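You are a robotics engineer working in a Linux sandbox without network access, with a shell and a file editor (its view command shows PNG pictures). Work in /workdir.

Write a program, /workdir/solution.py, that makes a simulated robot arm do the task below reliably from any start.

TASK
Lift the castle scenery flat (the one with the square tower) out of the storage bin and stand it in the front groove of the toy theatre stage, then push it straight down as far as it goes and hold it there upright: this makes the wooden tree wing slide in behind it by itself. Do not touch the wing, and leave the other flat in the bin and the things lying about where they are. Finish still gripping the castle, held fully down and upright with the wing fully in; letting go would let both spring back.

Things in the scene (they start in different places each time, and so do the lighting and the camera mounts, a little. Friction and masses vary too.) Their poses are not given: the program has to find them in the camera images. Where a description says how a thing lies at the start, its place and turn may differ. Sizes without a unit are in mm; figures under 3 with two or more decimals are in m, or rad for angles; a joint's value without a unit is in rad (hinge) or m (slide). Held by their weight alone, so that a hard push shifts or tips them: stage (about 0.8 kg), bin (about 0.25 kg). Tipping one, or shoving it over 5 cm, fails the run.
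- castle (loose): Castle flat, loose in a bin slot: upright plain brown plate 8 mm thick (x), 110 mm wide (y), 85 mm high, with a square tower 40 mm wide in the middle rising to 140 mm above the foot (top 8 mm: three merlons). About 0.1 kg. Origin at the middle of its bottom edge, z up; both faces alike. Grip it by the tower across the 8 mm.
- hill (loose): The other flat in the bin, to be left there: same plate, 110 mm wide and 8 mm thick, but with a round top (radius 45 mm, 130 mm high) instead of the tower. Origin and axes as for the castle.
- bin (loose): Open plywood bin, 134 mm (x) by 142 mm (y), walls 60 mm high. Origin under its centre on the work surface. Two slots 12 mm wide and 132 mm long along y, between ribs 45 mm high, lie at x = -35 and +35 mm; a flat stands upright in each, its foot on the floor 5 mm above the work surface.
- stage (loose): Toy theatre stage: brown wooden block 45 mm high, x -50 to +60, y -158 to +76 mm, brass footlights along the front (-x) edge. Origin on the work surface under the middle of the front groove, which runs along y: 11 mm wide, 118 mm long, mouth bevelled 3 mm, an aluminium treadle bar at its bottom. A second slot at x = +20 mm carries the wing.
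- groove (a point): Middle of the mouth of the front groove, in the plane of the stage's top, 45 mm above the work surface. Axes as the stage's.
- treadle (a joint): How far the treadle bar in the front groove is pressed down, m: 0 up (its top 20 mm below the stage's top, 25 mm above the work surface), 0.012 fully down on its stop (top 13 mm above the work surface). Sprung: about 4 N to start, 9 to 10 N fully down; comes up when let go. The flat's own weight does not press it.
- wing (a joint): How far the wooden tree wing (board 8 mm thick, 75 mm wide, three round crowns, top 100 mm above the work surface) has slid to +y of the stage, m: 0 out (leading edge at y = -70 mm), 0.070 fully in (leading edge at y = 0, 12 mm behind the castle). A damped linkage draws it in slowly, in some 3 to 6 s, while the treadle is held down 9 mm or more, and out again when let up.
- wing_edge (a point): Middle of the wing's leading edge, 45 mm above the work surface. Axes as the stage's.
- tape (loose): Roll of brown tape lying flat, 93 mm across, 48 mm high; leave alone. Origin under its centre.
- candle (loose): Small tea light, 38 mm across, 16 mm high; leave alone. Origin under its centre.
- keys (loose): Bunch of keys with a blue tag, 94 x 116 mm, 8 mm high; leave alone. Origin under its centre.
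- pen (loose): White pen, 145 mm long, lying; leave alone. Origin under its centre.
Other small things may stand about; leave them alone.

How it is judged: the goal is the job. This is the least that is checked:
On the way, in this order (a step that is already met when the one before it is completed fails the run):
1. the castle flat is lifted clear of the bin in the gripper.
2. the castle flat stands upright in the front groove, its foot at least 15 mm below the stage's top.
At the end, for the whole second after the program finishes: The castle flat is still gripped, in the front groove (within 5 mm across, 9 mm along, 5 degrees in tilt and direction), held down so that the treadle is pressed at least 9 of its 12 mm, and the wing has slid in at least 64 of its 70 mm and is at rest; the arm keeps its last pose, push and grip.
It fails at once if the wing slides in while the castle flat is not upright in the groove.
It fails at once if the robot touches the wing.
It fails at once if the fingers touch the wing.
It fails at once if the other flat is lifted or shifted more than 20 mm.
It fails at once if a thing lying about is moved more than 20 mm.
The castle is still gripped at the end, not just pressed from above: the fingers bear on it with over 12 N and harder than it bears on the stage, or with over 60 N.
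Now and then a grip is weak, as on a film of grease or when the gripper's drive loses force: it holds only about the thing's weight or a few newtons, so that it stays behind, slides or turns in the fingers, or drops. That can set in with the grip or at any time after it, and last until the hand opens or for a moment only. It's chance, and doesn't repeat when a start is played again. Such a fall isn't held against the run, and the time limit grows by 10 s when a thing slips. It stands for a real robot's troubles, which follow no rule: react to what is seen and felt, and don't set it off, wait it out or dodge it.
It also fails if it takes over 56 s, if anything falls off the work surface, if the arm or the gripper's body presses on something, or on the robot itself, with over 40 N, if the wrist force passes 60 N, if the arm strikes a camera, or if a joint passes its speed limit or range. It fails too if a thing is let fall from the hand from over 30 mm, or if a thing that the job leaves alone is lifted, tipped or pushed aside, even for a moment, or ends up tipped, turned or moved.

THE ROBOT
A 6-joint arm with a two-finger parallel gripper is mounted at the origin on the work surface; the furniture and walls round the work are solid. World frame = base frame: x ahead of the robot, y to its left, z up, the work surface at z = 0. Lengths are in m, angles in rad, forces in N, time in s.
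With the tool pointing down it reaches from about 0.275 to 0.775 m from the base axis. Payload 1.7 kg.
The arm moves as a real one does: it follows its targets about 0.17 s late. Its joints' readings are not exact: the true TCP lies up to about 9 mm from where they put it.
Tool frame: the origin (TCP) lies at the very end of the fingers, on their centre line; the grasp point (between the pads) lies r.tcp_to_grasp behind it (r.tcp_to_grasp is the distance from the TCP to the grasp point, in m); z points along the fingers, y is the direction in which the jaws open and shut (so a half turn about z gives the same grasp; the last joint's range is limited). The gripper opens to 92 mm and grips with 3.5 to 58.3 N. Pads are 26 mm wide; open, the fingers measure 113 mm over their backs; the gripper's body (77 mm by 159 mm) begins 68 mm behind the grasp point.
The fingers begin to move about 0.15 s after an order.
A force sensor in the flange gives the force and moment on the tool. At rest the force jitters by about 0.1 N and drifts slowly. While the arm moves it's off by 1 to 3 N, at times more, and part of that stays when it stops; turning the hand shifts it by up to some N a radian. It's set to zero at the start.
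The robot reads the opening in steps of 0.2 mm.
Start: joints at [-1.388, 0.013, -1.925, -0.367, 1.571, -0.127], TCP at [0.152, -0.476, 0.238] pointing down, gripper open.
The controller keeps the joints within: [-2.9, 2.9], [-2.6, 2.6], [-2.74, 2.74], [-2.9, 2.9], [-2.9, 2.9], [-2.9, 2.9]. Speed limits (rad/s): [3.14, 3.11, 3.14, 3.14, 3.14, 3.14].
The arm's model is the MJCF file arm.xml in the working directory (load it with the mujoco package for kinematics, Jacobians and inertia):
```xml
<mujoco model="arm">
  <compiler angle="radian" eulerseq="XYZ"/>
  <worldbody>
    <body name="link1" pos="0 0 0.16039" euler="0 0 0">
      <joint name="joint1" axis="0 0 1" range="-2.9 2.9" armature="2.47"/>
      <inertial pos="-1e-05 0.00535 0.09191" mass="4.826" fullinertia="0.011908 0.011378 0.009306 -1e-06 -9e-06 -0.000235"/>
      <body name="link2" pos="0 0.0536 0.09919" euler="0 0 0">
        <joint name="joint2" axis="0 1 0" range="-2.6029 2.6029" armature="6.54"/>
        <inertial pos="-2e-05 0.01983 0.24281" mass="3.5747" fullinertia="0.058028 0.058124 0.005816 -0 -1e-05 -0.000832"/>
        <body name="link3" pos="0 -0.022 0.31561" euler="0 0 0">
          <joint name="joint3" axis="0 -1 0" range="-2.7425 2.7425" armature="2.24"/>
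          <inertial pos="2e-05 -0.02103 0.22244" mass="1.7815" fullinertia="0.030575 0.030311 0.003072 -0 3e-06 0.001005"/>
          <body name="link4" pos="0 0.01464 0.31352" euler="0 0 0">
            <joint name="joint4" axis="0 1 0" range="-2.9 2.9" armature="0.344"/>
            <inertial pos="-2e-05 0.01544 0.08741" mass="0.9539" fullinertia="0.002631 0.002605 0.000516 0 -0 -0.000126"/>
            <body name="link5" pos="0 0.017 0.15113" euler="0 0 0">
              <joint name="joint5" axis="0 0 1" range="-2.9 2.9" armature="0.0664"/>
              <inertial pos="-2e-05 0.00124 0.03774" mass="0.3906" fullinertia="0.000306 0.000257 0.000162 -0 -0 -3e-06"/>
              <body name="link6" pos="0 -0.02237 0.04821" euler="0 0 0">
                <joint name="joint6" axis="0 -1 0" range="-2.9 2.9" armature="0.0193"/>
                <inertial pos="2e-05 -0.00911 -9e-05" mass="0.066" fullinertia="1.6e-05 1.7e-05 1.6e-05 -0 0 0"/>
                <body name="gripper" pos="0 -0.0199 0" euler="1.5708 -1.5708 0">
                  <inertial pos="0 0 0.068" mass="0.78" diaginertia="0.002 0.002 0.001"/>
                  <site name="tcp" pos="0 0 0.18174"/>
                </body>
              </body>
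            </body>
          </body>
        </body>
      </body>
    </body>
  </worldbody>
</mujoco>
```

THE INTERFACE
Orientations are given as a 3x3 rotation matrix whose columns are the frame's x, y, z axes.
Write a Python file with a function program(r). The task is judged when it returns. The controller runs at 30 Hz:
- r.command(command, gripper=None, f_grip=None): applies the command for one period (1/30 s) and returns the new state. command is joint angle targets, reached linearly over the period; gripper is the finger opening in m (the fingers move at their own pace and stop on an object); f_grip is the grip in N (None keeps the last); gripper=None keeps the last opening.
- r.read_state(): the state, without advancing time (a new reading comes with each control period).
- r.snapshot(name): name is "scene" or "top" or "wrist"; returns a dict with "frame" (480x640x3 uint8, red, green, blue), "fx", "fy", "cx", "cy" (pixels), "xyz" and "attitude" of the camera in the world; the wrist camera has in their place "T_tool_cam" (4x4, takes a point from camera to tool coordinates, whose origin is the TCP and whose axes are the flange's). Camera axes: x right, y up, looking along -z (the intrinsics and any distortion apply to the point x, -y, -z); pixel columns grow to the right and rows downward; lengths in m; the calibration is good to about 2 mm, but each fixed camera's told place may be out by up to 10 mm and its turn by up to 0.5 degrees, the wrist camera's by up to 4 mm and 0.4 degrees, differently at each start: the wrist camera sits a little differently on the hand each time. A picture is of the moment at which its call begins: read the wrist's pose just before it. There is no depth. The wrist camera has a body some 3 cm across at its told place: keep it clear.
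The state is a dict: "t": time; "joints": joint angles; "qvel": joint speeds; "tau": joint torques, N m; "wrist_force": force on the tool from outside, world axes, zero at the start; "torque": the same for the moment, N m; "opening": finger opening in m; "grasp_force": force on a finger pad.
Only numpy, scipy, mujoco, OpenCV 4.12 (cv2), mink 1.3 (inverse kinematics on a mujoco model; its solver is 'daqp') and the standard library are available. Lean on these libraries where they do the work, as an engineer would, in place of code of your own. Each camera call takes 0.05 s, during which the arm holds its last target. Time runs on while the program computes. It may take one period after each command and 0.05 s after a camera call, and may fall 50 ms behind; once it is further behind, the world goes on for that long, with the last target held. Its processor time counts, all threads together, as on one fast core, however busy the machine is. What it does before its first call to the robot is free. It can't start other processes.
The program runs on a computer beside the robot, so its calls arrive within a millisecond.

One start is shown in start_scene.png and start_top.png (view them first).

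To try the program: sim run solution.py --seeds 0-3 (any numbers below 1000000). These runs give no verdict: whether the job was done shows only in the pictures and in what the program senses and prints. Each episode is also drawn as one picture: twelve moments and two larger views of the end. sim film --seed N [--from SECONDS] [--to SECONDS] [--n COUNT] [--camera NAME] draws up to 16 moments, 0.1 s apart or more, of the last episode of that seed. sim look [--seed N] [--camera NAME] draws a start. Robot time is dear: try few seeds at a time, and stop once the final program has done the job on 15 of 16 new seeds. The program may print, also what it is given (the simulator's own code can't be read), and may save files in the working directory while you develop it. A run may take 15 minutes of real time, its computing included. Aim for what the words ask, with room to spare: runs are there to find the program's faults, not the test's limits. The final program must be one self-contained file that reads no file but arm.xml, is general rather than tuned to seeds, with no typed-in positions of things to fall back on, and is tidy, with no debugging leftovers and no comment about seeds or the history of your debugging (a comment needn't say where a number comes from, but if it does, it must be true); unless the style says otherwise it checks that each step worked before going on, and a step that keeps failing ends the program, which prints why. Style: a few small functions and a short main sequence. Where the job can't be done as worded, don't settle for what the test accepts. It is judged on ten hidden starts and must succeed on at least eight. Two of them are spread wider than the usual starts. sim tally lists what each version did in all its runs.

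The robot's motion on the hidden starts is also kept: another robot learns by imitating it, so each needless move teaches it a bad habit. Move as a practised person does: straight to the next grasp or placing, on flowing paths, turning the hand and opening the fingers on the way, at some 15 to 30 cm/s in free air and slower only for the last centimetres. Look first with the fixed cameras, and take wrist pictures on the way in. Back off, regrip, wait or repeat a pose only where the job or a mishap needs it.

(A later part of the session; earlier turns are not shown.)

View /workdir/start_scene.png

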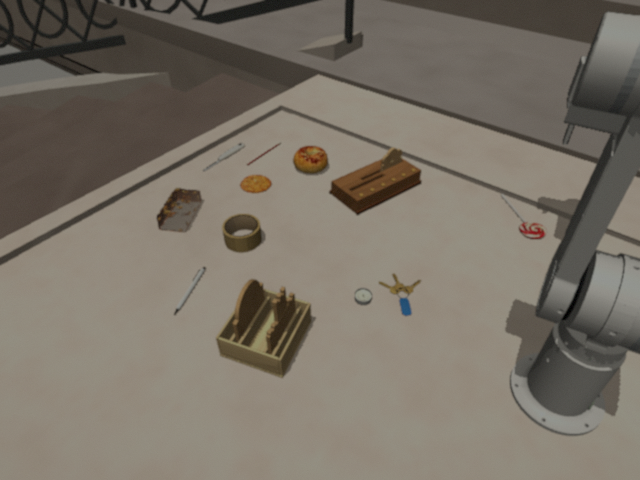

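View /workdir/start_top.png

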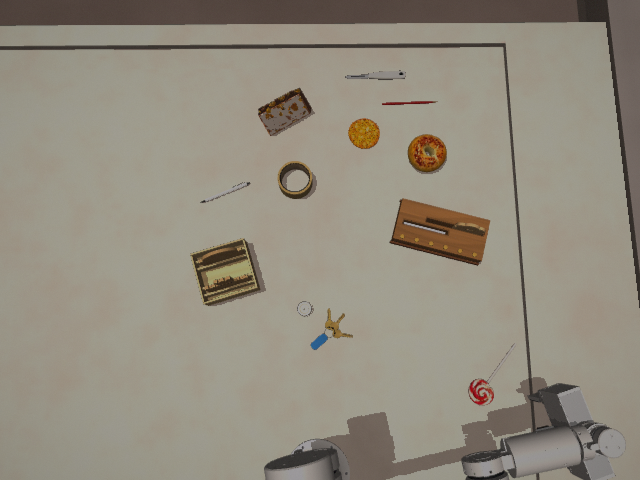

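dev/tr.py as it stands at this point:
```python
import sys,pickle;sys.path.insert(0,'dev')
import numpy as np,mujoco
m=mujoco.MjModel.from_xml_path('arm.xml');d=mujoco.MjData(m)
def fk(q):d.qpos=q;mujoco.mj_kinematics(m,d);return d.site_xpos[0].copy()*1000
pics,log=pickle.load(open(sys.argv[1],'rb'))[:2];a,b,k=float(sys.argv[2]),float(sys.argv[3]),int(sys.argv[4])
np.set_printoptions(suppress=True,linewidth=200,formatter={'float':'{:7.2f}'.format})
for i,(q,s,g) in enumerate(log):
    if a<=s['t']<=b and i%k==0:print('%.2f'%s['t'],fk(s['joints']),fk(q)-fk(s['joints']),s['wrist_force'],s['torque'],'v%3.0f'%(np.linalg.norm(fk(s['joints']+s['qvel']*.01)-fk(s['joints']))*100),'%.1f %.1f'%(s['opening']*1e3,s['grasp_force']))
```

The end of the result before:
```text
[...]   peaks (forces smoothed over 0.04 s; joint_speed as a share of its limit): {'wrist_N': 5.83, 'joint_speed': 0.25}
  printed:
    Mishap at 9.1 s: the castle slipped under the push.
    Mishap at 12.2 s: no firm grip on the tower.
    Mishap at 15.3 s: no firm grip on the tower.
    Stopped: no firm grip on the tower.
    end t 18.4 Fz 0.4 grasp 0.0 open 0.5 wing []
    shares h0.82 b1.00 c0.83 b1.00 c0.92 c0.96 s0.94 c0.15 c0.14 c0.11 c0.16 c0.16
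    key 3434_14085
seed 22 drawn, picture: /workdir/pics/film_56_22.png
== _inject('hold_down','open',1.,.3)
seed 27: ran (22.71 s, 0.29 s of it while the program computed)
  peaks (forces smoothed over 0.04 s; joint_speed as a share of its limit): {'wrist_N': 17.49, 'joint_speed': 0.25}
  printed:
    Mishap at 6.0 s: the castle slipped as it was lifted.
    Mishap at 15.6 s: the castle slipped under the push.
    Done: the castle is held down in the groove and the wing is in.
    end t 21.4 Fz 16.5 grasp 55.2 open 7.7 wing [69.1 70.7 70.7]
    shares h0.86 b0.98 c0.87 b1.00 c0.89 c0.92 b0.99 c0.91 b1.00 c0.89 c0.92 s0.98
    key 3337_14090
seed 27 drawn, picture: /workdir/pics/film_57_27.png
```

```bash
cd /workdir; python - <<'E'
import pickle
for k,a,b in (('3337_14090',5,12),('3264_14004',5,14),('3503_14004',6,13),('3434_14085',7,13)):
    n=pickle.load(open(f'data/run_{k}.pkl','rb'))[2][37:]
    print(k);print('\n'.join(x for x in n if a<float(x.split()[0])<b))
E
python dev/tr.py data/run_3337_14090.pkl 5.2 10.4 4;echo; python dev/tr.py data/run_3264_14004.pkl 8.6 10.6 3;echo;  python dev/tr.py data/run_3503_14004.pkl 8.2 11.5 3
```

View /workdir/pics/film_56_22.png

```text
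3337_14090
6.03 castle in hand 0.92 [-0.   0.  22.4] [-0.05 -1.04  0.01]
7.17 bin in None 0.99 [526.6 234.9   3.8] [  0.     0.   -33.37]
7.17 castle in bin 0.91 [-36.8   5.1   5. ] [ 0.03 -0.3   0.35]
7.53 bin in None 1.00 [526.6 234.9   3.8] [ -0.    -0.   -33.37]
7.53 castle in bin 0.89 [-36.9   5.1   4.9] [ 0.08 -0.27  0.34]
9.07 castle in hand 0.92 [0.5 0.3 0.6] [-0.17 -0.21 -0.01]
10.76 stage in None 0.98 [ 527.3 -119.     3.8] [-0.    0.07 -7.03]
10.76 castle in hand 0.92 [0.3 0.3 0.9] [-0.31 -0.23 -0.02]
11.61 stage in None 0.92 [ 527.6 -120.2    5.3] [-0.02  0.13 -7.1 ]
11.61 castle in hand 0.93 [0.6 0.3 0.2] [-0.46 -0.42 -0.05]
3264_14004
5.87 castle in hand 0.86 [ 0.6  0.  -0. ] [ 0.   -0.32 -0.  ]
6.22 castle in hand 0.89 [0.3 0.4 0.6] [-0.13 -0.28  0.03]
8.63 bin in None 0.98 [607.7 214.3   5.4] [ 0.03 -0.01 -7.81]
8.63 castle in bin 0.79 [-34.3   0.1   5. ] [ 0.02 -1.    0.1 ]
9.92 castle in hand 0.83 [ 0.7 -0.1 22.2] [-0.16 -0.54  0.01]
11.07 bin in None 1.00 [607.2 214.8   5.7] [ 0.07 -0.02 -7.88]
11.07 castle in bin 0.88 [-36.7  -0.3   4.9] [ 0.06 -0.6   0.24]
11.42 bin in None 0.98 [607.2 214.9   5.6] [ 0.1  -0.04 -7.9 ]
11.42 castle in bin 0.89 [-36.7  -0.2   4.9] [ 0.09 -0.55  0.25]
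12.97 castle in hand 0.91 [0.  0.4 1.4] [-0.21  0.    0.01]
3503_14004
6.53 stage in None 0.94 [484.2 -68.4   3.3] [-0.01  0.02  0.91]
6.53 castle in hand 0.73 [ 0.1  0.1 -0.8] [-0.03 -0.05  0.02]
7.38 stage in None 0.95 [484.2 -69.7   5.2] [0.01 0.04 0.87]
7.38 castle in hand 0.64 [ 0.1  0.1 -0.1] [-0.03  0.07  0.03]
7.38 castle in hand 0.54 [ 0.1 -0.1 -2.8] [-0.04  0.22  0.  ]
7.38 castle in hand 0.64 [ 0.4  0.1 -0.8] [-0.02 -0.11  0.01]
7.38 castle in hand 0.65 [-0.1  0.2  1. ] [-0.01  0.26  0.02]
7.38 castle in hand 0.39 [0.6 0.4 1.1] [ 0.03 -2.93  0.05]
9.20 castle in hand 0.17 [ 0.9  0.4 -1.1] [-0.06  0.5   0.05]
9.20 castle in hand 0.15 [ -6.3  -0.2 -15.8] [-0.01  1.69 -0.01]
9.20 castle in hand 0.24 [-0.5  0.2 -7.8] [-0.03  2.41  0.01]
9.20 castle in hand 0.19 [3.9 0.2 1.4] [-0.03  2.41  0.02]
9.20 castle in hand 0.24 [2.1 0.2 5.9] [0.01 7.78 0.01]
9.95 stage in None 0.90 [486.3 -70.8   6. ] [ 0.04 -0.    0.6 ]
9.95 castle in hand 0.48 [ 0.2  0.2 -0.6] [-0.04 -0.13  0.03]
9.95 castle in hand 0.43 [ 0.3 -0.2 -2.7] [-0.    0.03  0.01]
9.95 castle in hand 0.47 [ 0.5  0.  -1.4] [-0.01 -0.23  0.01]
9.95 castle in hand 0.39 [0.7 0.3 0.9] [-0.   -0.53  0.01]
9.95 castle in hand 0.32 [1.  0.5 3. ] [-0.02 -0.94  0.03]
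11.30 castle in hand 0.38 [ 0.9  0.4 -2.3] [-0.08 -0.33  0.06]
11.30 castle in hand 0.27 [  0.5  -0.1 -12.4] [-0.01  0.24 -0.  ]
11.30 castle in hand 0.37 [ 1.   0.  -8.8] [-0.01 -0.14  0.01]
11.30 castle in hand 0.31 [1.  0.2 1. ] [-0.01 -0.24  0.02]
11.30 castle in hand 0.27 [ 4.   0.6 -3.4] [-0.02 -2.19  0.03]
12.05 stage in None 0.96 [487.9 -70.8   5.1] [0.03 0.02 0.83]
12.05 castle in hand 0.64 [-0.1  0.3  1. ] [-0.08  0.25  0.03]
12.05 castle in hand 0.58 [-0.1  0.  -1.6] [-0.09  0.37 -0.01]
12.05 castle in hand 0.60 [ 0.3  0.2 -0.4] [-0.07 -0.06 -0.01]
12.05 castle in hand 0.60 [-0.1  0.3  0.9] [-0.06  0.23 -0.01]
12.05 castle in hand 0.53 [-0.1  0.5  2.7] [-0.05  0.21  0.01]
3434_14085
7.39 stage in None 0.94 [ 591.9 -149.     6. ] [-0.05  0.15  6.14]
7.39 castle in hand 0.10 [-11.4  -0.6  11.4] [-0.07  1.55 -0.05]
7.39 castle in hand 0.06 [  1.3   0.3 -32.4] [-0.   -2.09  0.01]
7.39 castle in hand 0.03 [ -2.2   0.1 -15.1] [-0.    0.14  0.  ]
7.39 castle in hand 0.08 [-1.8 -0.1  6.8] [-0.   -0.52 -0.  ]
7.39 castle in hand 0.10 [-1.9  0.1 14.5] [ 0.02 -4.54 -0.01]
10.38 stage in None 1.00 [ 592.  -149.1    5.6] [-0.09  0.18  6.1 ]
10.38 castle in stage 0.63 [ 0.5 -4.6 25. ] [-0.01  2.53  0.08]
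10.38 castle in stage 0.05 [-0.1  4.2 25. ] [-0.   -6.05 -0.05]
10.38 castle in stage 0.15 [ 4.2  1.1 25.2] [-0.07 -1.76  3.43]
10.38 castle in stage 0.55 [-1.2  3.4 25.1] [-0.01  3.65  0.1 ]
10.38 castle in stage 0.53 [ 0.7  3.1 24.9] [0.01 2.37 0.3 ]
10.72 stage in None 0.91 [ 591.8 -149.2    5.4] [-0.13  0.19  6.15]
10.72 castle in stage 0.62 [ 0.7 -3.8 25. ] [-0.04  2.81 -0.09]
10.72 castle in stage 0.02 [-0.1 -5.7 25. ] [-0.   -6.18  0.08]
10.72 castle in stage 0.19 [ 5.1 -5.8 25.2] [-0.07 -2.22  3.66]
10.72 castle in stage 0.63 [ 0.5 -3.9 25. ] [-0.02  2.91  0.03]
10.72 castle in stage 0.54 [ 0.6 -1.2 24.9] [-0.    2.8   0.18]
5.24 [ 500.68  258.67  117.30] [  -0.16    0.18   -0.65] [  -1.97   -1.34    0.98] [  -0.04    0.09   -0.01] v  5 39.2 0.0
5.38 [ 500.89  258.90  117.55] [  -0.37   -0.06   -0.90] [  -2.10   -1.17    0.77] [  -0.02    0.12   -0.01] v  5 8.2 0.2
5.51 [ 500.95  258.91  117.54] [  -0.44   -0.07   -0.33] [  -2.89   -2.09    3.42] [  -0.21    0.22    0.01] v  2 7.7 55.0
5.64 [ 500.92  258.90  117.48] [  -0.41   -0.06    5.43] [  -1.44   -0.89    0.89] [  -0.03    0.05   -0.00] v  3 8.0 7.5
5.78 [ 498.23  257.86  117.38] [   2.29    0.98   20.20] [  -1.75   -1.55   -0.87] [  -0.09   -0.06    0.00] v 45 8.0 4.0
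5.91 [ 498.72  258.06  131.61] [   1.79    0.78   29.61] [  -1.62   -2.35   -0.55] [  -0.10   -0.04    0.01] v152 8.0 3.9
6.09 [ 500.29  258.68  163.19] [   0.23    0.16   12.16] [  -3.65   -1.15    0.90] [  -0.03    0.10   -0.00] v167 1.7 0.0
6.22 [ 501.23  259.01  174.23] [  -0.71   -0.17    1.13] [  -2.24   -1.73    0.48] [  -0.04    0.09   -0.00] v 14 0.5 0.0
6.36 [ 499.89  258.51  173.31] [   0.62    0.33    2.04] [  -2.15   -1.50    0.03] [  -0.02    0.08   -0.00] v  6 0.5 0.0
6.49 [ 499.92  258.62  173.51] [   0.60    0.23    2.00] [  -2.52   -1.20   -0.14] [  -0.03    0.08    0.00] v  7 0.5 0.0
6.62 [ 500.16  258.88  174.58] [   0.35   -0.04    1.42] [  -2.87   -1.40   -0.35] [  -0.03    0.08   -0.01] v  9 0.5 0.0
6.76 [ 500.32  258.94  175.57] [   0.20   -0.10    0.96] [  -2.85   -1.57   -0.23] [  -0.04    0.10    0.00] v  7 0.5 0.0
6.89 [ 500.35  258.98  176.33] [   0.17   -0.14    2.61] [  -2.31   -1.02   -0.44] [  -0.02    0.08   -0.01] v  6 1.5 0.0
7.03 [ 500.12  258.88  178.35] [   0.40   -0.03    8.31] [  -3.18   -1.14   -0.35] [  -0.02    0.09   -0.01] v 30 29.3 0.0
7.21 [ 500.56  259.04  188.55] [  -0.04   -0.20    6.29] [  -2.65   -1.40    0.83] [  -0.02    0.10   -0.01] v 67 44.8 0.0
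7.34 [ 500.99  259.22  194.39] [  -0.50   -0.41   -3.76] [  -2.60   -0.73    0.69] [  -0.02    0.10    0.00] v 20 45.0 0.0
7.47 [ 501.55  259.41  194.48] [  -1.12   -0.69  -17.43] [  -2.93   -1.08    1.60] [  -0.03    0.11   -0.01] v 24 45.0 0.0
7.66 [ 500.97  259.20  178.14] [  -0.66   -0.60  -24.85] [  -1.28   -1.48    0.01] [  -0.01    0.07   -0.01] v124 45.0 0.0
7.79 [ 500.58  259.04  158.71] [  -0.36   -0.52  -22.69] [  -2.48   -2.37    0.90] [  -0.03    0.08   -0.01] v152 45.0 0.0
7.92 [ 500.05  258.84  140.23] [   0.10   -0.39  -17.64] [  -1.81   -2.25    0.84] [  -0.07    0.09    0.01] v125 45.0 0.0
8.06 [ 499.67  258.71  125.89] [   0.47   -0.29   -8.74] [  -2.05   -1.47    0.03] [  -0.06    0.08   -0.00] v 84 45.0 0.0
8.19 [ 499.58  258.67  118.64] [   0.55   -0.26   -1.88] [  -2.31   -1.26   -0.70] [  -0.03    0.09   -0.00] v 26 45.0 0.0
8.32 [ 500.10  258.86  117.71] [   0.03   -0.45   -0.95] [  -1.88   -1.77    0.15] [  -0.05    0.08   -0.01] v  6 32.4 0.0
8.46 [ 500.30  258.99  117.81] [  -0.17   -0.58   -1.04] [  -3.09   -1.99    2.20] [   0.06    0.40    0.00] v  2 7.7 55.0
8.59 [ 500.39  259.00  117.80] [  -0.25   -0.58    0.26] [  -3.83   -2.98    3.84] [  -0.12    0.56    0.01] v  1 7.7 55.0
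8.72 [ 500.28  258.98  117.77] [  -0.15   -0.56    8.01] [  -2.86   -1.89    7.90] [   0.09    0.33   -0.00] v  5 7.7 55.0
8.86 [ 497.41  257.87  119.60] [   2.72    0.54   23.25] [  -1.78   -2.16   -2.96] [  -0.15   -0.11    0.01] v 61 7.7 55.0
8.99 [ 497.78  258.02  135.72] [   2.36    0.40   32.56] [  -1.77   -1.70   -0.99] [  -0.04    0.03    0.00] v160 7.7 55.0
9.18 [ 499.22  258.58  167.84] [   0.91   -0.17   40.49] [  -2.22   -1.63   -0.17] [  -0.05    0.05   -0.01] v161 7.7 55.0
9.31 [ 498.47  258.29  195.32] [   1.86   -0.30   38.88] [  -2.77   -0.76   -1.40] [  -0.05    0.08   -0.00] v257 7.7 55.0
9.44 [ 500.17  258.63  226.21] [   4.16   -9.61   25.70] [  -2.82   -2.11    0.37] [  -0.02    0.10   -0.01] v189 7.7 55.0
9.57 [ 503.49  251.07  245.76] [  10.95  -26.79   14.51] [  -3.68   -1.20   -0.62] [   0.03    0.12   -0.01] v159 7.7 55.0
9.71 [ 512.20  229.79  255.92] [  13.96  -39.52    5.96] [  -2.18   -0.19   -0.55] [   0.02    0.09   -0.00] v226 7.7 55.0
9.84 [ 523.32  198.55  259.24] [  12.43  -43.30    2.69] [  -3.30   -1.33   -1.28] [  -0.02    0.09   -0.01] v266 7.7 55.0
9.97 [ 534.33  164.28  261.51] [   8.69  -44.51    0.47] [  -1.26   -1.08   -0.67] [  -0.01    0.05   -0.01] v272 7.7 55.0
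10.11 [ 541.97  128.90  261.46] [   5.98  -44.89    0.58] [  -2.29   -0.69   -2.06] [  -0.04    0.08   -0.01] v272 7.7 55.0
10.24 [ 547.19   93.14  261.22] [   3.34  -45.02    0.88] [  -2.07    0.04   -1.05] [  -0.01    0.06   -0.01] v270 7.7 55.0
10.38 [ 550.10   57.26  261.06] [   0.67  -45.02    1.09] [  -0.55   -1.43   -0.47] [  -0.03    0.04   -0.00] v269 7.7 55.0

8.67 [ 572.56  220.65  117.92] [   0.49   -1.19    0.18] [   0.51   -1.27    0.39] [   0.02   -0.00   -0.05] v  1 24.0 0.0
8.77 [ 572.55  220.68  117.91] [   0.49   -1.25    0.22] [   0.50   -1.34    0.56] [   0.01   -0.01   -0.04] v  1 24.0 0.0
8.87 [ 572.52  220.70  117.89] [   0.50   -1.36    0.35] [   0.44   -1.21    0.12] [   0.02   -0.01   -0.05] v  1 24.0 0.0
8.97 [ 572.64  220.29  117.85] [   0.36   -1.03    0.49] [   0.38   -1.86    0.01] [   0.02   -0.00   -0.06] v  6 24.0 0.0
9.07 [ 572.79  219.77  117.80] [   0.21   -0.53    0.57] [   0.32   -1.45   -0.19] [   0.01    0.01   -0.05] v  6 24.0 0.0
9.17 [ 572.86  219.48  117.76] [   0.14   -0.24    0.61] [   0.15   -1.28   -0.38] [   0.01    0.01   -0.05] v  2 24.0 0.0
9.27 [ 572.89  219.33  117.73] [   0.10   -0.09    0.64] [   0.27   -1.51   -0.32] [   0.02    0.02   -0.05] v  1 11.4 0.0
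9.37 [ 572.93  219.32  117.77] [   0.06   -0.08    0.76] [  -0.18   -1.24    0.57] [   0.05    0.04   -0.06] v  1 7.7 55.0
9.47 [ 572.93  219.30  117.75] [   0.06   -0.06    3.05] [  -0.15   -0.92    0.49] [   0.05    0.03   -0.06] v  1 7.7 55.0
9.57 [ 572.54  219.18  117.82] [   0.45    0.06    9.57] [   0.36   -1.66   -1.17] [   0.02   -0.06   -0.07] v 16 8.0 9.9
9.67 [ 570.98  218.79  120.43] [   2.01    0.45   18.86] [   0.72   -1.34   -2.21] [  -0.02   -0.31   -0.02] v 61 8.0 9.2
9.77 [ 571.32  218.87  130.36] [   1.67    0.37   25.97] [   1.15   -1.22   -1.70] [  -0.01   -0.17   -0.04] v134 8.0 9.2
9.87 [ 571.94  219.05  145.42] [   1.05    0.19   31.64] [   0.15   -2.14   -1.18] [   0.03   -0.00   -0.07] v166 7.7 9.2
10.02 [ 573.76  219.52  171.50] [  -0.76   -0.28    5.57] [   0.84   -1.99    0.93] [   0.03    0.01   -0.03] v129 0.5 0.0
10.12 [ 573.95  219.58  177.40] [  -0.96   -0.34   -0.33] [   0.43   -1.31    0.61] [   0.02    0.00   -0.04] v 13 0.5 0.0
10.22 [ 572.76  219.26  176.43] [   0.23   -0.02    0.63] [   1.03   -1.43    0.30] [   0.01   -0.00   -0.04] v  9 0.5 0.0
10.32 [ 572.46  219.18  176.15] [   0.54    0.06    0.94] [   0.84   -2.01   -0.18] [   0.02    0.01   -0.06] v  2 0.5 0.0
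10.42 [ 572.56  219.20  176.35] [   0.43    0.04    0.95] [   0.92   -1.67   -0.28] [   0.02    0.01   -0.05] v  3 0.5 0.0
10.52 [ 572.73  219.26  176.63] [   0.27   -0.02    1.09] [   0.99   -1.49    0.02] [   0.02    0.01   -0.05] v  1 0.5 0.0

8.22 [ 477.72  -68.92  163.88] [  -1.33   -0.80    1.24] [   1.61    1.02   -0.64] [   0.01    0.00   -0.02] v 19 7.7 55.0
8.32 [ 476.87  -69.34  164.87] [  -0.49   -0.38    0.12] [   0.63    0.50   -1.12] [   0.01   -0.00   -0.01] v  8 7.7 55.0
8.42 [ 476.63  -69.58  165.04] [  -0.25   -0.14   -1.59] [   1.13    0.27   -1.06] [   0.01   -0.02   -0.01] v  3 7.7 55.0
8.52 [ 476.77  -69.76  165.03] [  -0.39    0.04   -5.18] [   1.38    0.48   -1.29] [   0.01   -0.02   -0.03] v  4 7.7 55.0
8.62 [ 477.20  -69.91  164.32] [  -0.82    0.19   -8.96] [   1.34    0.09   -0.92] [   0.01   -0.01   -0.02] v 25 7.7 55.0
8.72 [ 476.99  -69.87  159.93] [  -0.61    0.15   -9.06] [   1.04    1.13   -0.68] [   0.01   -0.01   -0.02] v 56 7.7 55.0
8.82 [ 478.62  -69.98  156.66] [  -2.24    0.26   -8.79] [  -2.80    2.21   16.28] [   0.35    1.36   -0.05] v 39 7.7 55.2
8.92 [ 481.16  -70.69  156.51] [  -4.78    0.97   -8.64] [  -7.02    3.64   31.52] [   0.75    2.43   -0.16] v 16 7.7 55.8
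9.02 [ 482.02  -70.92  156.48] [  -5.64    1.20   -8.61] [  -7.08    3.75   33.97] [   0.89    2.67   -0.19] v  4 7.7 56.0
9.12 [ 482.22  -70.97  156.49] [  -5.84    1.25   -8.62] [  -6.87    3.85   34.70] [   0.91    2.72   -0.20] v  2 7.7 56.1
9.27 [ 482.28  -70.98  156.49] [  -5.90    1.27   -8.45] [  -7.34    4.14   34.64] [   0.91    2.73   -0.20] v  1 8.0 56.1
9.37 [ 482.29  -70.99  156.49] [  -5.89    1.34   -6.33] [  -7.36    3.88   34.76] [   0.90    2.73   -0.20] v  1 8.0 56.1
9.47 [ 482.18  -70.97  156.47] [  -5.74    1.48   -0.70] [  -6.93    3.58   39.17] [   0.80    2.60   -0.22] v  5 7.7 56.0
9.57 [ 480.20  -70.72  156.67] [  -3.70    1.47    7.55] [  -0.10   -1.67   17.13] [  -0.46    0.74   -0.13] v 34 7.5 55.1
9.67 [ 476.00  -69.43  157.15] [   0.55    0.39   14.38] [   1.35    0.43   -1.22] [  -0.00   -0.01   -0.02] v 47 7.7 55.0
9.77 [ 474.58  -68.62  162.63] [   2.00   -0.31   12.66] [   1.70    0.39   -0.90] [   0.02    0.01   -0.02] v 88 7.7 55.0
9.87 [ 476.37  -68.95  171.13] [   0.22    0.03    4.98] [   1.74    0.43   -0.54] [   0.01   -0.03   -0.03] v 71 7.7 55.0
10.02 [ 476.73  -68.95  175.41] [   0.02    0.01    0.53] [   1.47    0.40   -0.66] [   0.00   -0.01   -0.02] v  6 7.7 55.0
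10.12 [ 476.41  -68.87  175.23] [   2.17   -0.38   -1.27] [   1.41    0.25   -0.97] [  -0.00   -0.01   -0.02] v  4 7.7 55.0
10.22 [ 477.22  -69.10  175.72] [   5.10   -0.77   -5.79] [   1.36    1.00   -0.97] [   0.02    0.03   -0.03] v 19 7.7 55.0
10.32 [ 480.40  -70.73  174.06] [   5.08    0.33   -7.54] [   1.61    0.60   -0.54] [   0.01   -0.01   -0.04] v 54 7.7 55.0
10.42 [ 483.24  -72.02  169.19] [   3.23    1.45   -3.87] [   0.89    0.11   -0.00] [  -0.00   -0.03   -0.02] v 55 7.7 55.0
10.52 [ 484.88  -71.78  165.52] [   1.60    1.21   -1.76] [   1.41    0.12   -1.61] [   0.01   -0.04   -0.02] v 25 7.7 55.0
10.62 [ 486.08  -71.40  164.50] [   0.40    0.83   -4.33] [   1.35    0.52   -1.07] [   0.02   -0.01   -0.02] v 15 7.7 55.0
10.72 [ 487.88  -71.44  164.02] [  -1.40    0.87   -8.33] [   1.79    0.40   -0.12] [   0.02   -0.03   -0.02] v 22 7.7 55.0
10.82 [ 487.99  -71.22  160.16] [  -1.51    0.65   -8.98] [   1.40    0.24   -0.27] [   0.02   -0.01   -0.01] v 57 7.7 55.0
10.92 [ 488.75  -71.29  156.55] [  -2.27    0.72   -8.37] [  -4.11    3.92   18.13] [   0.69    1.62   -0.05] v 37 7.7 55.2
11.02 [ 491.12  -71.77  156.40] [  -4.64    1.20   -8.22] [  -6.45    3.15   29.42] [   0.68    2.32   -0.20] v 17 7.7 55.5
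11.12 [ 492.03  -72.03  156.37] [  -5.55    1.46   -8.18] [  -7.61    2.35   31.63] [   0.75    2.40   -0.22] v  6 7.7 55.6
11.22 [ 492.23  -72.09  156.37] [  -5.75    1.51   -8.19] [  -7.88    2.58   32.09] [   0.74    2.41   -0.23] v  1 7.7 55.6
11.37 [ 492.28  -72.10  156.36] [  -5.80    1.53   -8.00] [  -7.80    2.90   32.04] [   0.75    2.41   -0.22] v  1 7.7 55.6
11.47 [ 492.28  -72.10  156.34] [  -5.78    1.58   -5.87] [  -7.78    2.82   31.87] [   0.74    2.40   -0.24] v  1 7.7 55.6
```

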